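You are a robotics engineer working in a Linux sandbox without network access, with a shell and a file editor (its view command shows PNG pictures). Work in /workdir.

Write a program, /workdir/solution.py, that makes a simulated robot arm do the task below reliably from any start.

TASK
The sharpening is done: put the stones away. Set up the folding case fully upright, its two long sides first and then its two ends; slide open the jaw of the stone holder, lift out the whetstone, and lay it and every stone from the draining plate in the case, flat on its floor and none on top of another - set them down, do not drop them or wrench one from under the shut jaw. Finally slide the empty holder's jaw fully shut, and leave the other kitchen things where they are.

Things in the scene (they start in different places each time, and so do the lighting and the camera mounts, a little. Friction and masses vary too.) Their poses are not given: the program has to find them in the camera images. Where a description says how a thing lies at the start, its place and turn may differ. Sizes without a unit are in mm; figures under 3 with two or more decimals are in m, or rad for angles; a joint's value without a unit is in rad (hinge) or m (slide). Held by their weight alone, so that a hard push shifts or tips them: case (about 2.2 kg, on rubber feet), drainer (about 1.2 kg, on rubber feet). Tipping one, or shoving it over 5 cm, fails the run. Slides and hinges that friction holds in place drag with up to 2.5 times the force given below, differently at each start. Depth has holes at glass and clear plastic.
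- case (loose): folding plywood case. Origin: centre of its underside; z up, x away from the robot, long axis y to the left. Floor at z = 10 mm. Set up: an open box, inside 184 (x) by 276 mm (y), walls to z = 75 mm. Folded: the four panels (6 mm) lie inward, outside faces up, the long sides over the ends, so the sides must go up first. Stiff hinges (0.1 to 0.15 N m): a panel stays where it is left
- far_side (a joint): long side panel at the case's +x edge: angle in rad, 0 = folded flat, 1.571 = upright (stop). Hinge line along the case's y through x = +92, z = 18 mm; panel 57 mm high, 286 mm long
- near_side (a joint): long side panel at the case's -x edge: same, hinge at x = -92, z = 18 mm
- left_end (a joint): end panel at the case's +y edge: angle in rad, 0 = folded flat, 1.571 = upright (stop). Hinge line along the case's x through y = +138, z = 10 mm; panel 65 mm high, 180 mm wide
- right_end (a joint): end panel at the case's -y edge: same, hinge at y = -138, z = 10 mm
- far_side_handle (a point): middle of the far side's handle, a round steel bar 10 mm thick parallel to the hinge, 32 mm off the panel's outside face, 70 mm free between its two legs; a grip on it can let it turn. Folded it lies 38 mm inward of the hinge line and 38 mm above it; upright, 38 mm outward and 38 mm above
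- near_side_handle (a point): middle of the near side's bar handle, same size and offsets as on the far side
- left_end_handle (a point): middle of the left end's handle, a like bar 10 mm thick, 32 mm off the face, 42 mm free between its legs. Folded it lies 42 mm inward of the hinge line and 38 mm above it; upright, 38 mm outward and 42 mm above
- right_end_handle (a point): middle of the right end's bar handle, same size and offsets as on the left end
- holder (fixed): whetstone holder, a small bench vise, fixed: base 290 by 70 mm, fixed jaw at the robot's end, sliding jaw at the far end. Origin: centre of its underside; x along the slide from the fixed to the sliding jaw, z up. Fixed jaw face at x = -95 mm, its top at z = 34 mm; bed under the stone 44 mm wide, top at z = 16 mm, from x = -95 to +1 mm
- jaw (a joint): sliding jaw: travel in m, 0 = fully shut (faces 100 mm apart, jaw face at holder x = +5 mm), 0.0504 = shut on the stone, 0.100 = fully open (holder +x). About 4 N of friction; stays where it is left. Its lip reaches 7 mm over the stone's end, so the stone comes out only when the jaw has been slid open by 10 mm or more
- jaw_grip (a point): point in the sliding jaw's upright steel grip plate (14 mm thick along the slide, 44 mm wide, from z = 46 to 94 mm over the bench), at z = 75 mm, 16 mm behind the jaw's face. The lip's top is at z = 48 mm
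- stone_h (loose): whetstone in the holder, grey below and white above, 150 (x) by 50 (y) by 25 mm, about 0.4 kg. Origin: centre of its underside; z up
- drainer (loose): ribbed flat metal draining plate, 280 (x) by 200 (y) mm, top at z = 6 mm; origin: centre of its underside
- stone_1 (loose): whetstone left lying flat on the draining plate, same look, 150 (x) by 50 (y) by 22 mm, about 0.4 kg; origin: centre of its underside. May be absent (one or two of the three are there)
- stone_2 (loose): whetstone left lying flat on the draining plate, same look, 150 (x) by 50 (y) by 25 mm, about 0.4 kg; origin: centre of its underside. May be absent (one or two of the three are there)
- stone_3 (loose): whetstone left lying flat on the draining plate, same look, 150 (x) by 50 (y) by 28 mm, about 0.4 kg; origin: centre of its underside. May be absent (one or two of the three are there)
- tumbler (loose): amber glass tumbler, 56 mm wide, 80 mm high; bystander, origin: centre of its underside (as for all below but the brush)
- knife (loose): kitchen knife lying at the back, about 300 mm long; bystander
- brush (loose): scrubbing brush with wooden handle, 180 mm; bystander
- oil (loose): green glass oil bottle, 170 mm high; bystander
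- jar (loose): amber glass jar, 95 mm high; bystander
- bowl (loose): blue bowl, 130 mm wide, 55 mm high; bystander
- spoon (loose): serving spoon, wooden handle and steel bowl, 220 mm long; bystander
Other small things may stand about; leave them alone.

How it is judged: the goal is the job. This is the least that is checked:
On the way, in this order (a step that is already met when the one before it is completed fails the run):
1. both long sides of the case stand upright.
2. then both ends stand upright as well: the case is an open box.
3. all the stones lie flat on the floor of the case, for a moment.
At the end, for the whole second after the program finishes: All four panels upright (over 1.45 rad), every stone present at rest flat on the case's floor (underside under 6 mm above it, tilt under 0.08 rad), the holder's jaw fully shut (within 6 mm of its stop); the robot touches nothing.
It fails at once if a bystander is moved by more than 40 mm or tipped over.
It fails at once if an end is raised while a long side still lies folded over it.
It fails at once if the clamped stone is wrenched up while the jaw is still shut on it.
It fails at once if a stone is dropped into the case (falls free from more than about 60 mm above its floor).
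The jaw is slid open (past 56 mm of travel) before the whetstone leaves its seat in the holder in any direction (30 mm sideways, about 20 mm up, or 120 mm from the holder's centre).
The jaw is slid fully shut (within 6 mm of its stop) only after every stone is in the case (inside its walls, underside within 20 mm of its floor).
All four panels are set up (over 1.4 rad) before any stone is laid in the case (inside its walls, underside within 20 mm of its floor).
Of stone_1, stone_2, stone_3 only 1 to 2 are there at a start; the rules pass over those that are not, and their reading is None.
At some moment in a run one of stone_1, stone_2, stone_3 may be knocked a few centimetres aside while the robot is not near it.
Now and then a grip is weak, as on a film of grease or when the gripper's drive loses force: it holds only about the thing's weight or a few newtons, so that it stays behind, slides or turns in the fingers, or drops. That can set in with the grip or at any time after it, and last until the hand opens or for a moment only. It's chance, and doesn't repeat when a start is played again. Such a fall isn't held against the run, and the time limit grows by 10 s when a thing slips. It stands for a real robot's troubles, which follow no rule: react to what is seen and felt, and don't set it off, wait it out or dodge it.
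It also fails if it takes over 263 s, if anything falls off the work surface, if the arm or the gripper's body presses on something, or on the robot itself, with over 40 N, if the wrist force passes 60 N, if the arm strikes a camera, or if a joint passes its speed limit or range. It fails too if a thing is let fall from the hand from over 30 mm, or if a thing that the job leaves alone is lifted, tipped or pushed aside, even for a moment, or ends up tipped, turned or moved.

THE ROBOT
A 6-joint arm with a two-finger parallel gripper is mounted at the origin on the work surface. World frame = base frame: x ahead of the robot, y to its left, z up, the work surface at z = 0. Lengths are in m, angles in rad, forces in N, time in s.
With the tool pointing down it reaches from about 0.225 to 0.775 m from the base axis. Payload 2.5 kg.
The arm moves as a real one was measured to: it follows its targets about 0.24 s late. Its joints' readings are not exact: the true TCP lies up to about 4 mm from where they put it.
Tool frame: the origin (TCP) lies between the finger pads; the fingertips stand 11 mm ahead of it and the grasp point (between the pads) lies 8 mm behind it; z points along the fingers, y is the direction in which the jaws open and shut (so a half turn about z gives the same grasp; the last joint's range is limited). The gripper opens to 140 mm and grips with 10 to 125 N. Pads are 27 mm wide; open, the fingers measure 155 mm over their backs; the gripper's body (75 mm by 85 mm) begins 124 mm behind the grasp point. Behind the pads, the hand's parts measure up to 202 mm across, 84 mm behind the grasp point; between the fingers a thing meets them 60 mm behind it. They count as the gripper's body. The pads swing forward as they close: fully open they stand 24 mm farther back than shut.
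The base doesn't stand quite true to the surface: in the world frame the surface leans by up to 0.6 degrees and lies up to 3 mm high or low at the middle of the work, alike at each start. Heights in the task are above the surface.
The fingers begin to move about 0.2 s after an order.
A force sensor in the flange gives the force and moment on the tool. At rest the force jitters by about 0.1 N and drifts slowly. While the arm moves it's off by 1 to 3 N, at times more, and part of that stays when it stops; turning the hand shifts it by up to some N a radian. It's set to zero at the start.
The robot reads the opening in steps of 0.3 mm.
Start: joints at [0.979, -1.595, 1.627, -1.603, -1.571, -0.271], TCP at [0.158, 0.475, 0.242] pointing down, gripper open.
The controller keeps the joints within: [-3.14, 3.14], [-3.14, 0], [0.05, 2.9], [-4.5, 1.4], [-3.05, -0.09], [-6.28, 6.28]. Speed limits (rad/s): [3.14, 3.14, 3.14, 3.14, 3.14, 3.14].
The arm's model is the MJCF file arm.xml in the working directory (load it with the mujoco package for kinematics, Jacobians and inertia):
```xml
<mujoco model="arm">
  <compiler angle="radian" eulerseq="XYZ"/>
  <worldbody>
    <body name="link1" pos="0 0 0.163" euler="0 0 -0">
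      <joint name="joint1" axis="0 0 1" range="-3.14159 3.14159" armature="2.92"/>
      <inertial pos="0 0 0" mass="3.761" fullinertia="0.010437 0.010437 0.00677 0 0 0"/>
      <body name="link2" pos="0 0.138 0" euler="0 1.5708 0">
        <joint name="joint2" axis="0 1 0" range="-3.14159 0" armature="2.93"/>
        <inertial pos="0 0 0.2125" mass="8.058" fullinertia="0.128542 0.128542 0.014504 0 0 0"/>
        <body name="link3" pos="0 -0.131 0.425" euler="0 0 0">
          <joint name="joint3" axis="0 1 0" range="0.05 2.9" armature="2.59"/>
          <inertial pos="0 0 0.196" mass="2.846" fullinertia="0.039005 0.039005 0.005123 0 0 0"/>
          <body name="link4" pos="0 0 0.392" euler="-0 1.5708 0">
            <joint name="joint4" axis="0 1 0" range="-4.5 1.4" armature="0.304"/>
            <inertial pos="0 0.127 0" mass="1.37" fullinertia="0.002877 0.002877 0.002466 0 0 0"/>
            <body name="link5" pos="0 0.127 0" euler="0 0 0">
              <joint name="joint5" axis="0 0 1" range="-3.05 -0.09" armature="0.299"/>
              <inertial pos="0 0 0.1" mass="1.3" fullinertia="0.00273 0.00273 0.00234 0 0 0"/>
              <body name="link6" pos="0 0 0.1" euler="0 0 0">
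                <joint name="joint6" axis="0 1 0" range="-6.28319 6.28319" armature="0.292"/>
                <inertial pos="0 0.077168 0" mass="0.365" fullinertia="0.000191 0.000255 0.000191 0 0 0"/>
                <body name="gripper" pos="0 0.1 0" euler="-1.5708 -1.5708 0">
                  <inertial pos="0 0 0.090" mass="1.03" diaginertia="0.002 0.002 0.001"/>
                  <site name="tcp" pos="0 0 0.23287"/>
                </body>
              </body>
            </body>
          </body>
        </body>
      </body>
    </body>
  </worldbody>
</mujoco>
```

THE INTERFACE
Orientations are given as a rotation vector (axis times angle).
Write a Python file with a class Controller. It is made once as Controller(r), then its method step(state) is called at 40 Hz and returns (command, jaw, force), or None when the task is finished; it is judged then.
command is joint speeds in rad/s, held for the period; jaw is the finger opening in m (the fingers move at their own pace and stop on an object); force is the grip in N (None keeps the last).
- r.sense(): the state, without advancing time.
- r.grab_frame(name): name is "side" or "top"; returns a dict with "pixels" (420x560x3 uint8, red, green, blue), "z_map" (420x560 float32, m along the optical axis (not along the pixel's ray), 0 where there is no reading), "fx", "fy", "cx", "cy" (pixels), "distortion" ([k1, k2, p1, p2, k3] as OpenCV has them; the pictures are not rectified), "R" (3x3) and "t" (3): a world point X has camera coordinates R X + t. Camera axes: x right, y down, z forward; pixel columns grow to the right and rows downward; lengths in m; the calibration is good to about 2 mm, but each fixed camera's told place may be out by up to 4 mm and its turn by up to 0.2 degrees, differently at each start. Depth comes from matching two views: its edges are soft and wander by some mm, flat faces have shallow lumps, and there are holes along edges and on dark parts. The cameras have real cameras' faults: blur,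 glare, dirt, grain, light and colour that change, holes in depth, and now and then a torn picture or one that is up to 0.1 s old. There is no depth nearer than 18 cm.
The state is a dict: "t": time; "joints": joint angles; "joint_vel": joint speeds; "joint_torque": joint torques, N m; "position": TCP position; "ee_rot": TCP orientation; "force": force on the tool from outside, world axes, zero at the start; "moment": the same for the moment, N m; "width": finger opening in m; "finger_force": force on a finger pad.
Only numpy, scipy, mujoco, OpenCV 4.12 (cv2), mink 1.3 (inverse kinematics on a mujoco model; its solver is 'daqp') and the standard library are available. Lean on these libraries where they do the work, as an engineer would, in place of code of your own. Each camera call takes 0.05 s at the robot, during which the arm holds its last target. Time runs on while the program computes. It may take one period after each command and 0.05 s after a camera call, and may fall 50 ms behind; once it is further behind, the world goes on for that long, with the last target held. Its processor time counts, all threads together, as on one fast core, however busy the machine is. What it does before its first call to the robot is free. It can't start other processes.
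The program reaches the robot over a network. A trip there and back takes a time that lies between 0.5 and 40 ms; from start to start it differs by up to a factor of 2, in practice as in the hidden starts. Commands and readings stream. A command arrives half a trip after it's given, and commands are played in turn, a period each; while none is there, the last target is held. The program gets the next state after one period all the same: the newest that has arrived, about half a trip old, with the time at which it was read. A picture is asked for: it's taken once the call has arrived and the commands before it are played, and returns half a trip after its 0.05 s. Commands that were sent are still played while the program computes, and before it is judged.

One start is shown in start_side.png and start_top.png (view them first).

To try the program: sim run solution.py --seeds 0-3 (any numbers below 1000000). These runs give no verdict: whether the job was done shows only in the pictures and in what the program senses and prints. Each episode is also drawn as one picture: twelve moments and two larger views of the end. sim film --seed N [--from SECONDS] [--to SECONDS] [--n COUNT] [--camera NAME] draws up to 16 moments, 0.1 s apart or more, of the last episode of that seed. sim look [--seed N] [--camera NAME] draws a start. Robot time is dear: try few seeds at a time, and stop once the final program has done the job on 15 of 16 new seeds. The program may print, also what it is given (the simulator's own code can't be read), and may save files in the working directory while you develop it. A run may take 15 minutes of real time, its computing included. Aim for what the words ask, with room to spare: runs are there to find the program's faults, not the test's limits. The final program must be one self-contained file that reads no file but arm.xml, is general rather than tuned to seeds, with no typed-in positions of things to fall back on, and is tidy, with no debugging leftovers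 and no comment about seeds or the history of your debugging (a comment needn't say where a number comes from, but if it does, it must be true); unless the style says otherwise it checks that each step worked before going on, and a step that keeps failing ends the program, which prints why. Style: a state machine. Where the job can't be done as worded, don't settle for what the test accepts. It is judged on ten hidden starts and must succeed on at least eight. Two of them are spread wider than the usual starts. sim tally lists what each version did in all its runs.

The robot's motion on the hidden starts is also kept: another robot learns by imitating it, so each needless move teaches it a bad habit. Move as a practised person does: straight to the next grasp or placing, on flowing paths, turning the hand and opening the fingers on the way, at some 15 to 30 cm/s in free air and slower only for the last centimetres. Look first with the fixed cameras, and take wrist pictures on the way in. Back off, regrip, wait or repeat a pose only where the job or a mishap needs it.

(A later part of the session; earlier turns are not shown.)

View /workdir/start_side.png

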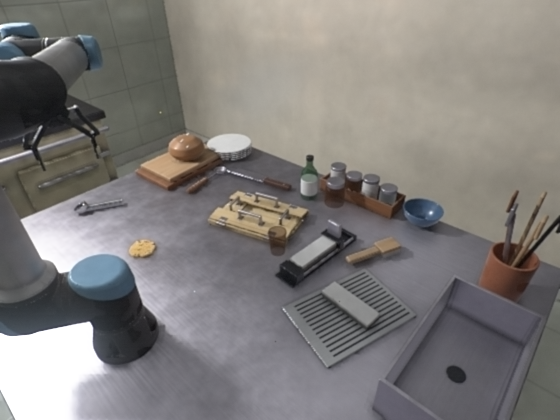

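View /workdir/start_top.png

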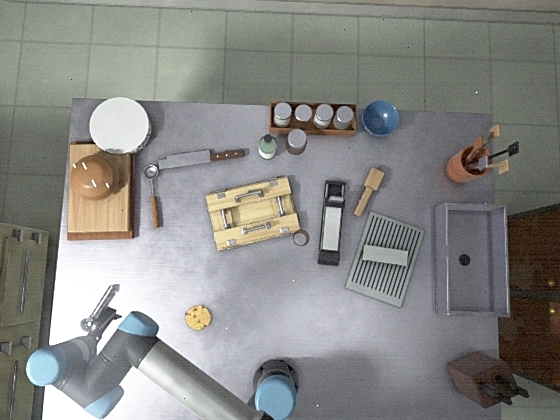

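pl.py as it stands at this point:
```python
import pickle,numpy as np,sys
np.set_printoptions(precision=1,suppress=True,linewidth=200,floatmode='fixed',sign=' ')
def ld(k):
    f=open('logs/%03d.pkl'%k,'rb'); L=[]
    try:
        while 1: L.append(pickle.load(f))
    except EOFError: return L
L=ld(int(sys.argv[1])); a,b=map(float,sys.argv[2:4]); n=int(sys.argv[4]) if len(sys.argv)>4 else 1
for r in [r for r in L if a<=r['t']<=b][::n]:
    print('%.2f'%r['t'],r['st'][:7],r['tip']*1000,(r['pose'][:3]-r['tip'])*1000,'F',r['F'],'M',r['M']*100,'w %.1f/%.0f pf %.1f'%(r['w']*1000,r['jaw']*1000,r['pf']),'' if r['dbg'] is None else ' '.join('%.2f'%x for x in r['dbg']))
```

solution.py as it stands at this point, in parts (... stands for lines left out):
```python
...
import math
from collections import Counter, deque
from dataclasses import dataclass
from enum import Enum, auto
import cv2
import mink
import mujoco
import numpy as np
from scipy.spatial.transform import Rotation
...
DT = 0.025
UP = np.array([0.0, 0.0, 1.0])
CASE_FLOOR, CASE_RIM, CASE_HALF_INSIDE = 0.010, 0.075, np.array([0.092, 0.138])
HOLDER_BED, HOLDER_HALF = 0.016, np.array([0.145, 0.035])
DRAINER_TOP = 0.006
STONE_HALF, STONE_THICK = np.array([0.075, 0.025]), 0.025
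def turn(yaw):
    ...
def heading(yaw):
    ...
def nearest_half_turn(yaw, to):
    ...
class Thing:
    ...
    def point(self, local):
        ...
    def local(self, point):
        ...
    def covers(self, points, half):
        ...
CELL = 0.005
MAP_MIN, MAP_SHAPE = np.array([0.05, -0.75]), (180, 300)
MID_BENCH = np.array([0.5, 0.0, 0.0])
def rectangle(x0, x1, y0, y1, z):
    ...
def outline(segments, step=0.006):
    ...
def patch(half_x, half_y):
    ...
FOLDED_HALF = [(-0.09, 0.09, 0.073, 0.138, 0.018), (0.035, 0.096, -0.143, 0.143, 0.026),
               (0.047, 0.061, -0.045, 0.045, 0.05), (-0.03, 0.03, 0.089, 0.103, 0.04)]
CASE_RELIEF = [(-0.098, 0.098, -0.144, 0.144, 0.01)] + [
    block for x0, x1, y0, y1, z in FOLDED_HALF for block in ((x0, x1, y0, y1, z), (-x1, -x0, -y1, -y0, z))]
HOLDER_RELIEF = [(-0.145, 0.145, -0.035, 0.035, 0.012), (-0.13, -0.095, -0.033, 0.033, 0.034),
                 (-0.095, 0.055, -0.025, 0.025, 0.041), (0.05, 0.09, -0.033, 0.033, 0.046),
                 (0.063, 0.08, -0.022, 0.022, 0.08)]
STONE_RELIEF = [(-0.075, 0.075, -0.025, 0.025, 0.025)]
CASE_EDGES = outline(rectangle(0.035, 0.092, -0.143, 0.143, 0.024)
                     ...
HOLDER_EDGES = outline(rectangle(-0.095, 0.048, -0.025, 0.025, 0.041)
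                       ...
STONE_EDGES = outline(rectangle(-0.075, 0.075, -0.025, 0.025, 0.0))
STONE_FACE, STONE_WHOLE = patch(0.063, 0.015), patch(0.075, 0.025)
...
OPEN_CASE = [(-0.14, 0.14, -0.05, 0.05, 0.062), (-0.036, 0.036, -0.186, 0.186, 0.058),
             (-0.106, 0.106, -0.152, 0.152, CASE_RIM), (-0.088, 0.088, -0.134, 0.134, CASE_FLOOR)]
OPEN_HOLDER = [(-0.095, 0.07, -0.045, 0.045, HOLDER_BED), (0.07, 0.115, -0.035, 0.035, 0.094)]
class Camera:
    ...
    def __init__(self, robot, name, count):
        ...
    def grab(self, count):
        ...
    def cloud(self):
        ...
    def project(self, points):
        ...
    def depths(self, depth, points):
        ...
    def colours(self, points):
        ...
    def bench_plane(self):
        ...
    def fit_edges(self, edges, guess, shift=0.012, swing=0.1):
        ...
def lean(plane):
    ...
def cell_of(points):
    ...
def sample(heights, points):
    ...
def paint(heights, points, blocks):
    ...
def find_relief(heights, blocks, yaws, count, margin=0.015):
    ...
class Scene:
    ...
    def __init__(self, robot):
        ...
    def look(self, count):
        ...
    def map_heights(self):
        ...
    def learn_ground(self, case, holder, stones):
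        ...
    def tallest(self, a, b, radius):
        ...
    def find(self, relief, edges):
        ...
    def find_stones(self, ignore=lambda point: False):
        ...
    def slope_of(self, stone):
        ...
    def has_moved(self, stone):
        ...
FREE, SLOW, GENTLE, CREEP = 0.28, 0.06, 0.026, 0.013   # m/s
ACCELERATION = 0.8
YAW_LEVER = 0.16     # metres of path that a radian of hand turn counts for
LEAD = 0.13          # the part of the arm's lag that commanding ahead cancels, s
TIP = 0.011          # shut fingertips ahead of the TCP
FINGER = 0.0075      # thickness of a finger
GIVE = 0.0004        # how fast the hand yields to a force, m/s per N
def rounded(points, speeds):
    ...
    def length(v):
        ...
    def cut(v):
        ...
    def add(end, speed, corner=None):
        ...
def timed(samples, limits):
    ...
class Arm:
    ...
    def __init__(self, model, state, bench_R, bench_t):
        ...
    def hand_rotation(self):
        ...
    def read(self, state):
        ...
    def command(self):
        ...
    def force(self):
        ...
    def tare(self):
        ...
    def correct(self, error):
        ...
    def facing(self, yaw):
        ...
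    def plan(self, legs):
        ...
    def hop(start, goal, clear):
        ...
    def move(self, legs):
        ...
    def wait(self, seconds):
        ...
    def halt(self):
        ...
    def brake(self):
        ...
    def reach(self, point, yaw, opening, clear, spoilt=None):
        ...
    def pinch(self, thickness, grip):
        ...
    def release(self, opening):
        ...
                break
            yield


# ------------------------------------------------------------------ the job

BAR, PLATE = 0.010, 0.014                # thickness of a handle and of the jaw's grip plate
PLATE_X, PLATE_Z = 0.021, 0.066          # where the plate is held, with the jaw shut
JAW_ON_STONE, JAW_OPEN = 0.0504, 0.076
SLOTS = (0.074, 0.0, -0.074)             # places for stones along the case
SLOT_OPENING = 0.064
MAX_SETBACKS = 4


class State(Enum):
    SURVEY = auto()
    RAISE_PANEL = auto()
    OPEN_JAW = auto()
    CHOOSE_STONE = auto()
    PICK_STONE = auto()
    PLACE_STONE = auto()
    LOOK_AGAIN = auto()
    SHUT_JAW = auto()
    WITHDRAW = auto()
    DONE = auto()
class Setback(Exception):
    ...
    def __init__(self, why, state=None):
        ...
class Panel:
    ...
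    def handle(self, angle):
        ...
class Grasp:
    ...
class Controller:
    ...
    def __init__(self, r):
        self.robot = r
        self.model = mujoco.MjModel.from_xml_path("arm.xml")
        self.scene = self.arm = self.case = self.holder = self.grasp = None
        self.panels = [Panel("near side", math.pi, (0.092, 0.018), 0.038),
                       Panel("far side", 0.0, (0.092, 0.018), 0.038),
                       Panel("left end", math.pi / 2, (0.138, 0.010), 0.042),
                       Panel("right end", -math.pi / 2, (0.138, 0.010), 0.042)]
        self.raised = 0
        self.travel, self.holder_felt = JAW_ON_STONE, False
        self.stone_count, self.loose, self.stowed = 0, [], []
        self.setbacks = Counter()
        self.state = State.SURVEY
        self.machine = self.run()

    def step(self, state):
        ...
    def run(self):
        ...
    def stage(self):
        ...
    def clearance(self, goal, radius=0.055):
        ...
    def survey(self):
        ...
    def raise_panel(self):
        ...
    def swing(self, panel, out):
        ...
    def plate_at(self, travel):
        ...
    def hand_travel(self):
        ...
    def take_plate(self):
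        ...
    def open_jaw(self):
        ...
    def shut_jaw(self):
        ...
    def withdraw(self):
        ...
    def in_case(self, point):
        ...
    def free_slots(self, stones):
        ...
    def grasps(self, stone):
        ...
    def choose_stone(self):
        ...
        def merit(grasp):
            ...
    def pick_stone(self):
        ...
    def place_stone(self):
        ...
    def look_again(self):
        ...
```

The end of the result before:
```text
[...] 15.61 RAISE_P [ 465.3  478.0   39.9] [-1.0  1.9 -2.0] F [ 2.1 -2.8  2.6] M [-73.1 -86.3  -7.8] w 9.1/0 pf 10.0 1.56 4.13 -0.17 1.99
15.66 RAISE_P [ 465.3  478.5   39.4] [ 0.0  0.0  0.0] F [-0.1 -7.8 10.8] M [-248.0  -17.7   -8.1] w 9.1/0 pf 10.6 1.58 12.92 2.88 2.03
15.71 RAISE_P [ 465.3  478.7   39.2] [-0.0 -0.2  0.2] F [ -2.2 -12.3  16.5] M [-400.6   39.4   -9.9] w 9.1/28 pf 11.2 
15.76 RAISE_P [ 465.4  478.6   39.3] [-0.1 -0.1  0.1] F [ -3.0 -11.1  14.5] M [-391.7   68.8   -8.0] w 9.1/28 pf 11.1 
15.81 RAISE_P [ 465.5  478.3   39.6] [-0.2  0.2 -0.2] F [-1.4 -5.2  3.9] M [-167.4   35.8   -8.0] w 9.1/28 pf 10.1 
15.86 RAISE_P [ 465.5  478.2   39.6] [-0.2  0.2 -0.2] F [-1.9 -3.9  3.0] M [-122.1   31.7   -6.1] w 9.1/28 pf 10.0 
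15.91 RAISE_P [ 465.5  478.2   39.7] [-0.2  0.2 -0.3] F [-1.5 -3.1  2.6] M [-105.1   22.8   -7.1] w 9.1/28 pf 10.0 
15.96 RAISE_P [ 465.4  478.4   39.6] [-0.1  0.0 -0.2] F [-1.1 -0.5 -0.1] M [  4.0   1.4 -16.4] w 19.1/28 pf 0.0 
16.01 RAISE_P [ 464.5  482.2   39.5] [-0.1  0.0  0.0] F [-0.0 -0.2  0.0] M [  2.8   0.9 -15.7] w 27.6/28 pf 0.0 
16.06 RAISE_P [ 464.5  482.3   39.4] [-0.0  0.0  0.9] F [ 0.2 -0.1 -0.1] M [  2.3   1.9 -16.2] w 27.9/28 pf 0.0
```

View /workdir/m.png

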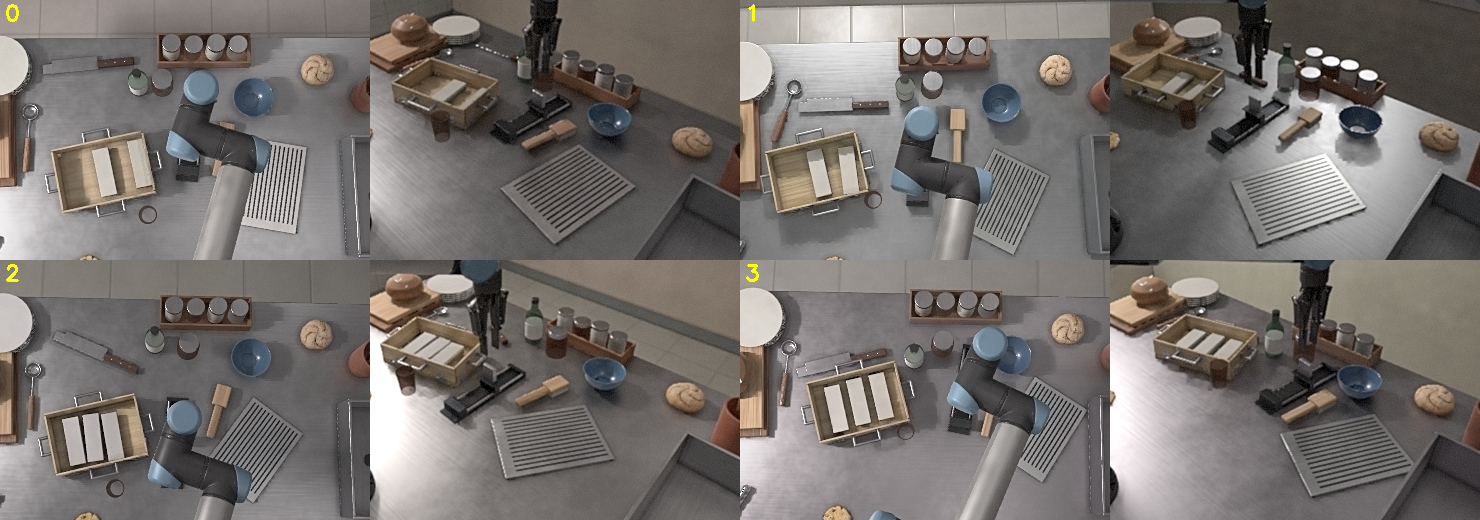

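```bash
cd /workdir; python - <<'E'
s=open('solution.py').read()
s=s.replace('''        self.panels = [Panel("near side", math.pi, (0.092, 0.018), 0.038),
                       Panel("far side", 0.0, (0.092, 0.018), 0.038),''','''        self.panels = [Panel("near side", math.pi, (0.092, 0.018), 0.038, SIDE_AJAR),
                       Panel("far side", 0.0, (0.092, 0.018), 0.038, SIDE_AJAR),''')
s=s.replace('''PLATE_X, PLATE_Z =''','''SIDE_AJAR = 0.08                         # the folded sides do not lie quite flat
PLATE_X, PLATE_Z =''')
open('solution.py','w').write(s)
E
cat > inj.py <<'E'

_C2 = Controller
class Controller(_C2):
    fired=False; until=-1
    def step(self, state):
        out=super().step(state)
        if out is not None and not self.fired and self.state is State.PLACE_STONE and len(self.stowed)==WHICH:
            d=np.linalg.norm(self.arm.tip[:2]-self.case.origin[:2])
            if d<DIST[self.k%len(DIST)]: self.fired=True; self.until=state['t']+.1; print('inject',d)
        if state['t']<self.until: out=(out[0],0.058,out[2])
        return out
E
(cat solution.py logtail.py; echo "WHICH=1; DIST=[0.42,0.3]"; cat inj.py) > devinj.py; sim run devinj.py --seeds 4-5 | grep -v drawn
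```

```text
seed 4: ran (63.07 s, 1.28 s of it while the program computed)
  peaks (forces smoothed over 0.04 s; joint_speed as a share of its limit): {'wrist_N': 21.11, 'joint_speed': 0.55}
  printed:
    log 6
    [1.2] SURVEY 
    [6.8] RAISE_PANEL 0.53 0.53 1.57 -0.87
    [11.3] RAISE_PANEL 0.30 0.30 1.54 -0.30
    [16.8] RAISE_PANEL -3.55 -1.73 1.57 -0.27
    [21.9] RAISE_PANEL 0.39 0.39 1.57 0.29
    [25.4] OPEN_JAW 1.45
    [28.4] PICK_STONE -0.30 0.00
    PLACE_STONE: the stone stayed behind
    [29.0] PLACE_STONE 
    [30.9] PICK_STONE -0.23 0.00
    PLACE_STONE: the stone stayed behind
    [31.5] PLACE_STONE 
    [33.4] PICK_STONE -0.23 0.00
    inject 0.07395522148374283
    [37.5] PLACE_STONE -0.02 10.80
    [37.6] CHOOSE_STONE 2.00 34.00 76.00 344.40 -255.00 30.70 0.00
    [41.9] PICK_STONE -1.65 0.00
    [46.8] PLACE_STONE -0.04 7.82
    [46.8] CHOOSE_STONE 1.00 34.00 76.00 455.00 -361.60 31.79 0.00
    [51.3] PICK_STONE -2.81 0.00
    [56.2] PLACE_STONE 0.13 13.49
    [61.0] SHUT_JAW -0.14 5.20
    [61.8] WITHDRAW 
seed 5: ran (48.13 s, 1.12 s of it while the program computed)
  peaks (forces smoothed over 0.04 s; joint_speed as a share of its limit): {'wrist_N': 22.88, 'joint_speed': 0.55}
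  printed:
    log 5
    [1.2] SURVEY 
    [6.8] RAISE_PANEL 5.27 2.88 1.57 3.66
    [11.3] RAISE_PANEL 2.21 0.66 1.51 -0.08
    [16.3] RAISE_PANEL -1.03 -1.03 1.52 -1.88
    [21.4] RAISE_PANEL 0.15 0.15 1.57 0.30
    [24.9] OPEN_JAW 0.76
    [27.9] PICK_STONE 2.67 0.00
    inject 0.00016958878685054433
    [31.8] PLACE_STONE 0.48 10.14
    [31.8] CHOOSE_STONE 1.00 34.00 76.00 617.40 -369.00 24.78 0.00
    [36.3] PICK_STONE -0.22 0.00
    [41.2] PLACE_STONE -0.09 13.66
    [46.1] SHUT_JAW 0.14 9.35
    [46.8] WITHDRAW 
2 run
```

```bash
cd /workdir; cat > pl2.py <<'E'
import pickle,numpy as np,sys
exec(open('pl.py').read().split("for r in [")[0])
R=[r for r in L if a<=r['t']<=b]; z=np.mean([r['raw'] for r in R[:4]],0); m=np.mean([r['M'] for r in R[:4]],0)
for r in R[::n]: print('%.2f'%r['t'],r['st'][:7],r['tip']*1000,'F',r['raw']-z,'M',(r['M']-m)*100,'w %.1f pf %.1f'%(r['w']*1000,r['pf']))
E
python pl2.py 6 28.0 28.95 1; echo; python pl2.py 6 30.5 31.45 1; echo;  python pl2.py 6 33 34.1 2
```

```text
28.00 PICK_ST [436.3 -30.3  20.7] F [-0.0  0.2  0.3] M [-0.2  0.1 -0.6] w 76.1 pf 0.0
28.02 PICK_ST [436.3 -30.2  20.7] F [ 0.0  0.0 -0.0] M [ 0.7  0.3 -0.3] w 75.0 pf 0.0
28.05 PICK_ST [436.3 -30.2  20.8] F [ 0.0 -0.0 -0.2] M [-0.2 -1.0 -0.1] w 73.0 pf 0.0
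28.07 PICK_ST [436.3 -30.2  20.8] F [-0.0 -0.1 -0.0] M [-0.3  0.6  1.0] w 71.0 pf 0.0
28.10 PICK_ST [436.4 -30.3  20.9] F [ 0.0 -0.1  0.3] M [-0.5 -0.9  1.0] w 68.7 pf 0.0
28.12 PICK_ST [436.3 -30.3  20.9] F [ 0.0  0.1 -0.2] M [ 0.7  0.4 -0.3] w 66.4 pf 0.0
28.15 PICK_ST [436.3 -30.3  20.9] F [-0.1  0.3 -0.4] M [-1.6 -0.9 -2.0] w 64.1 pf 0.0
28.18 PICK_ST [436.3 -30.3  20.9] F [-0.3 -0.1  0.0] M [-0.0 -0.1  0.9] w 61.8 pf 0.0
28.20 PICK_ST [436.3 -30.3  20.9] F [-0.2 -0.4 -0.2] M [-0.7  0.0 -0.2] w 59.6 pf 0.0
28.23 PICK_ST [436.3 -30.2  20.9] F [-0.1 -0.2 -0.2] M [-0.4  0.0 -1.1] w 57.3 pf 0.0
28.25 PICK_ST [436.3 -30.3  21.0] F [ 0.1 -0.3 -0.4] M [-1.5 -0.8 -1.2] w 55.0 pf 0.0
28.27 PICK_ST [436.3 -30.3  21.0] F [ 0.1 -0.2 -0.1] M [-1.3  0.8 -1.4] w 53.0 pf 0.0
28.30 PICK_ST [436.3 -30.3  21.0] F [-1.2 -2.4  3.2] M [-137.2   41.7    7.1] w 50.7 pf 2.9
28.32 PICK_ST [436.3 -30.5  21.1] F [-3.6 -0.8 11.1] M [-18.7 146.4   9.4] w 49.3 pf 17.9
28.35 PICK_ST [436.4 -30.5  21.2] F [-1.6 -1.9  4.3] M [-56.1  64.9   2.4] w 49.3 pf 17.5
28.38 PICK_ST [436.4 -30.5  21.2] F [-1.2 -1.9  3.6] M [-61.7  54.3   1.9] w 49.3 pf 17.5
28.40 PLACE_S [436.4 -30.6  21.2] F [-1.1 -2.0  3.9] M [-56.6  53.7   1.6] w 49.3 pf 17.5
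28.43 PLACE_S [436.4 -30.6  21.2] F [-1.1 -1.7  4.0] M [-56.4  53.3   2.3] w 49.3 pf 17.5
28.45 PLACE_S [436.4 -30.6  21.2] F [-1.1 -1.7  3.7] M [-54.2  51.7   3.0] w 49.3 pf 17.5
28.48 PLACE_S [436.4 -30.6  21.2] F [-1.0 -1.5  3.9] M [-53.2  50.1   1.0] w 49.3 pf 17.5
28.50 PLACE_S [436.4 -30.6  21.2] F [-0.7 -1.8  3.5] M [-55.1  46.5   1.5] w 49.3 pf 17.4
28.52 PLACE_S [436.4 -30.6  21.2] F [ 0.7 -1.7  0.3] M [-43.8  -9.1  -4.4] w 49.0 pf 17.3
28.55 PLACE_S [436.4 -30.6  21.2] F [ 0.4 -2.0 -1.1] M [-49.3  -3.8  -2.3] w 49.0 pf 17.2
28.57 PLACE_S [436.4 -30.5  21.4] F [-0.7 -1.7 -1.4] M [-51.4  14.8  -1.0] w 49.0 pf 17.1
28.60 PLACE_S [436.5 -30.5  21.7] F [-0.7 -1.5 -1.4] M [-49.4  22.1   0.4] w 49.0 pf 17.0
28.62 PLACE_S [436.8 -30.6  22.3] F [-0.8 -1.2 -2.0] M [-47.6  24.1  -0.7] w 49.0 pf 16.8
28.65 PLACE_S [437.1 -30.6  23.2] F [-0.7 -1.5 -1.4] M [-47.3  21.5   0.3] w 49.0 pf 16.4
28.68 PLACE_S [437.5 -30.7  24.4] F [-0.1 -1.9 -2.1] M [-48.5  17.7  -0.2] w 49.0 pf 16.0
28.70 PLACE_S [438.0 -30.8  25.9] F [-0.4 -1.9 -2.0] M [-49.7  13.6  -0.0] w 49.0 pf 15.5
28.73 PLACE_S [438.4 -30.9  27.9] F [-0.1 -1.8 -1.9] M [-50.1  12.4   0.2] w 49.0 pf 14.8
28.75 PLACE_S [438.8 -30.9  30.3] F [ 1.2 -1.7 -2.1] M [-51.5   9.7  -0.1] w 49.0 pf 13.9
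28.77 PLACE_S [439.1 -31.0  33.1] F [ 0.1 -1.5 -3.4] M [-51.1   9.8  -2.1] w 49.0 pf 12.6
28.80 PLACE_S [439.4 -31.1  36.5] F [ 0.4 -1.6 -3.5] M [-50.5   7.3  -0.9] w 49.0 pf 9.6
28.82 PLACE_S [439.7 -31.0  40.4] F [ 0.3  0.7 -2.2] M [ 2.5  0.0 -1.0] w 41.3 pf 0.0
28.85 PLACE_S [439.8 -31.0  44.8] F [ 0.7  0.6 -2.7] M [ 0.1 -1.8 -0.5] w 31.1 pf 0.0
28.88 PLACE_S [439.9 -31.0  49.7] F [ 0.8  0.7 -1.2] M [-0.2 -0.9 -0.5] w 21.1 pf 0.0
28.90 PLACE_S [440.0 -31.0  55.1] F [ 1.1  1.3 -1.6] M [ 0.6  0.5 -0.5] w 10.8 pf 0.0
28.93 PLACE_S [440.2 -31.1  60.7] F [ 0.6  1.3  0.4] M [ 0.8 -0.7  0.0] w 2.3 pf 0.0
28.95 PLACE_S [440.4 -31.1  66.1] F [-0.1  1.2  1.0] M [ 0.2 -0.9  1.4] w 0.3 pf 0.0

30.50 PICK_ST [436.3 -30.3  20.7] F [-0.1 -0.1 -0.2] M [ 0.6 -0.5 -0.7] w 75.0 pf 0.0
30.52 PICK_ST [436.3 -30.2  20.7] F [ 0.2 -0.2  0.0] M [-0.1  0.6 -0.6] w 73.0 pf 0.0
30.55 PICK_ST [436.3 -30.2  20.7] F [-0.2  0.1 -0.0] M [ 0.5 -0.4  0.3] w 71.0 pf 0.0
30.57 PICK_ST [436.3 -30.2  20.8] F [ 0.1  0.1  0.2] M [-0.9  0.3  1.1] w 68.7 pf 0.0
30.60 PICK_ST [436.3 -30.2  20.8] F [ 0.0  0.2  0.1] M [-0.5  0.2  0.2] w 66.4 pf 0.0
30.62 PICK_ST [436.3 -30.3  20.9] F [-0.1  0.1 -0.1] M [ 1.3  1.7 -1.1] w 64.1 pf 0.0
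30.65 PICK_ST [436.3 -30.2  20.9] F [-0.1  0.2  0.1] M [ 0.6  0.1  0.1] w 61.8 pf 0.0
30.68 PICK_ST [436.3 -30.3  20.9] F [ 0.1  0.3  0.1] M [ 1.0 -1.5 -0.2] w 59.6 pf 0.0
30.70 PICK_ST [436.3 -30.2  20.9] F [-0.1  0.4  0.0] M [ 0.6  0.0 -0.0] w 57.3 pf 0.0
30.73 PICK_ST [436.3 -30.2  20.9] F [ 0.2  0.4  0.1] M [ 0.0 -0.4 -0.7] w 55.0 pf 0.0
30.75 PICK_ST [436.3 -30.2  21.0] F [ 0.0  0.3  0.1] M [ 1.8  0.0  0.7] w 53.0 pf 0.0
30.77 PICK_ST [436.3 -30.2  21.0] F [-0.1  0.2 -0.1] M [-0.2 -0.1 -0.6] w 50.7 pf 0.0
30.80 PICK_ST [436.3 -30.5  21.1] F [-5.2  0.1 13.8] M [ 19.4 200.7  -0.5] w 49.3 pf 17.0
30.82 PICK_ST [436.4 -30.5  21.2] F [-2.6 -1.3  4.6] M [-30.9  75.9  -0.8] w 49.0 pf 17.8
30.85 PICK_ST [436.3 -30.5  21.1] F [-2.3 -1.1  4.0] M [-36.8  70.7   0.0] w 49.0 pf 17.8
30.88 PLACE_S [436.3 -30.5  21.1] F [-2.0 -1.0  3.8] M [-36.8  66.7   0.6] w 49.0 pf 17.8
30.90 PLACE_S [436.3 -30.5  21.1] F [-2.1 -1.0  3.9] M [-38.1  65.1  -0.1] w 49.0 pf 17.8
30.93 PLACE_S [436.3 -30.5  21.2] F [-2.2 -0.9  3.9] M [-36.5  64.7   0.5] w 49.0 pf 17.8
30.95 PLACE_S [436.3 -30.5  21.2] F [-1.9 -0.8  3.8] M [-34.7  62.0  -0.2] w 49.0 pf 17.8
30.98 PLACE_S [436.3 -30.5  21.2] F [-2.0 -1.0  3.3] M [-35.6  59.9  -0.1] w 49.0 pf 17.8
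31.00 PLACE_S [436.3 -30.5  21.1] F [-1.4 -1.5  0.9] M [-45.9  28.3   1.1] w 49.0 pf 17.8
31.02 PLACE_S [436.3 -30.5  21.2] F [-0.8 -1.4 -1.3] M [-54.6  12.1   1.0] w 49.0 pf 17.6
31.05 PLACE_S [436.3 -30.5  21.3] F [-0.7 -1.6 -1.7] M [-54.6  21.7   0.5] w 49.0 pf 17.5
31.07 PLACE_S [436.5 -30.5  21.7] F [-0.6 -1.6 -2.0] M [-53.0  22.7   1.3] w 49.3 pf 15.9
31.10 PLACE_S [436.7 -30.5  22.3] F [ 0.0 -1.7 -1.5] M [-55.6  19.7  -0.7] w 49.3 pf 11.3
31.12 PLACE_S [437.2 -30.6  23.2] F [-0.5 -2.3 -1.2] M [-60.0  19.5  -0.5] w 49.6 pf 9.9
31.15 PLACE_S [437.6 -30.7  24.4] F [-0.2 -1.6 -1.2] M [-58.6  15.8   0.6] w 49.6 pf 9.3
31.18 PLACE_S [438.1 -30.8  26.0] F [-0.7 -2.2 -0.7] M [-59.7  15.3  -0.4] w 49.6 pf 9.0
31.20 PLACE_S [438.5 -30.8  27.9] F [-0.2 -2.1 -1.0] M [-60.2  12.9   0.8] w 49.6 pf 8.6
31.23 PLACE_S [438.8 -30.9  30.3] F [-0.0 -2.8 -1.6] M [-63.9  10.4   0.0] w 49.6 pf 8.1
31.25 PLACE_S [439.2 -31.0  33.2] F [ 0.3 -2.9 -1.0] M [-65.0  10.5  -1.1] w 49.6 pf 7.3
31.27 PLACE_S [439.4 -31.0  36.5] F [-0.7 -2.8 -1.0] M [-59.5  10.9  -0.9] w 49.6 pf 5.4
31.30 PLACE_S [439.6 -31.0  40.4] F [-0.1 -0.3 -0.4] M [ 4.6 -0.7 -0.0] w 43.0 pf 0.0
31.32 PLACE_S [439.8 -30.9  44.8] F [-0.3 -0.6 -0.8] M [-1.4 -2.3 -1.2] w 33.1 pf 0.0
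31.35 PLACE_S [439.9 -30.9  49.7] F [ 0.2 -0.1 -1.2] M [-1.4 -1.1 -0.4] w 22.8 pf 0.0
31.38 PLACE_S [440.0 -31.0  55.1] F [-1.4 -0.3 -1.5] M [-0.5  0.5 -0.6] w 12.8 pf 0.0
31.40 PLACE_S [440.1 -31.0  61.0] F [-0.6 -0.9 -1.0] M [ 0.1  1.7 -2.4] w 3.4 pf 0.0
31.43 PLACE_S [440.2 -31.0  67.0] F [-0.0 -0.2 -0.4] M [-2.2  0.6 -0.8] w 0.6 pf 0.0
31.45 PLACE_S [440.4 -31.1  72.7] F [-1.0  0.2  0.6] M [-2.9  0.5 -1.2] w 0.0 pf 0.0

33.00 PICK_ST [436.2 -30.2  20.6] F [-0.2 -0.1  0.1] M [-0.3  0.5  0.2] w 76.1 pf 0.0
33.05 PICK_ST [436.3 -30.2  20.7] F [ 0.1 -0.2  0.1] M [-0.8 -0.8  0.6] w 73.0 pf 0.0
33.10 PICK_ST [436.3 -30.3  20.8] F [-0.3 -0.1  0.0] M [ 0.9  0.9  0.9] w 68.7 pf 0.0
33.15 PICK_ST [436.3 -30.2  20.9] F [-0.1  0.1  0.1] M [ 0.2 -0.1  1.3] w 64.1 pf 0.0
33.20 PICK_ST [436.3 -30.3  20.9] F [ 0.0  0.1  0.1] M [ 1.1 -0.1  1.0] w 59.6 pf 0.0
33.25 PICK_ST [436.3 -30.3  20.9] F [ 0.3 -0.1  0.0] M [ 1.1  0.9  0.1] w 55.0 pf 0.0
33.30 PICK_ST [436.3 -30.2  21.0] F [ 0.0  0.1  0.2] M [ 1.9  1.5  0.5] w 50.7 pf 0.0
33.35 PICK_ST [436.3 -30.4  21.1] F [-1.8 -0.8  4.7] M [-27.1  76.6   0.1] w 49.0 pf 17.8
33.40 PLACE_S [436.3 -30.5  21.1] F [-1.9 -0.8  3.5] M [-34.8  65.9   0.8] w 49.0 pf 17.8
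33.45 PLACE_S [436.3 -30.5  21.2] F [-1.8 -0.7  3.5] M [-33.8  63.8   0.5] w 49.0 pf 17.8
33.50 PLACE_S [436.3 -30.5  21.2] F [-1.9 -1.0  3.0] M [-34.0  59.4   0.1] w 49.0 pf 17.7
33.55 PLACE_S [436.3 -30.5  21.2] F [ 0.0 -0.9 -2.7] M [-45.6   5.4   1.2] w 49.0 pf 18.1
33.60 PLACE_S [436.4 -30.3  21.6] F [-0.7  0.3 -5.3] M [  3.8  10.2   0.3] w 49.0 pf 18.3
33.65 PLACE_S [436.9 -30.3  22.9] F [-0.2  0.7 -5.5] M [ 1.1  7.1  0.8] w 49.0 pf 18.3
33.70 PLACE_S [437.8 -30.4  25.7] F [ 0.7 -0.2 -4.3] M [-0.2 -2.5  0.2] w 49.0 pf 18.3
33.75 PLACE_S [438.6 -30.6  30.1] F [ 0.4  1.5 -5.5] M [ 0.3 -1.1  1.0] w 49.0 pf 18.3
33.80 PLACE_S [439.2 -30.7  36.3] F [ 0.2  0.9 -6.2] M [ 0.6 -2.4 -0.1] w 49.0 pf 18.3
33.85 PLACE_S [439.5 -30.7  44.5] F [ 1.6  1.6 -6.7] M [-0.1 -2.4  1.0] w 49.0 pf 18.3
33.90 PLACE_S [439.7 -30.8  54.8] F [ 1.0  1.0 -6.4] M [ 1.5 -0.4  1.0] w 49.0 pf 18.3
33.95 PLACE_S [439.9 -30.8  66.9] F [ 0.2 -0.1 -5.5] M [ 1.8  1.4  1.5] w 49.0 pf 18.3
34.00 PLACE_S [440.1 -30.9  79.7] F [ 0.1 -0.3 -4.5] M [ 2.8  0.2  1.4] w 49.0 pf 18.3
34.05 PLACE_S [440.3 -31.0  91.6] F [ 0.6  0.9 -4.3] M [-0.3 -0.5  1.4] w 49.0 pf 18.3
34.10 PLACE_S [440.4 -30.7 101.9] F [ 0.5  0.1 -5.3] M [-7.5  4.0  0.1] w 49.0 pf 18.3
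```

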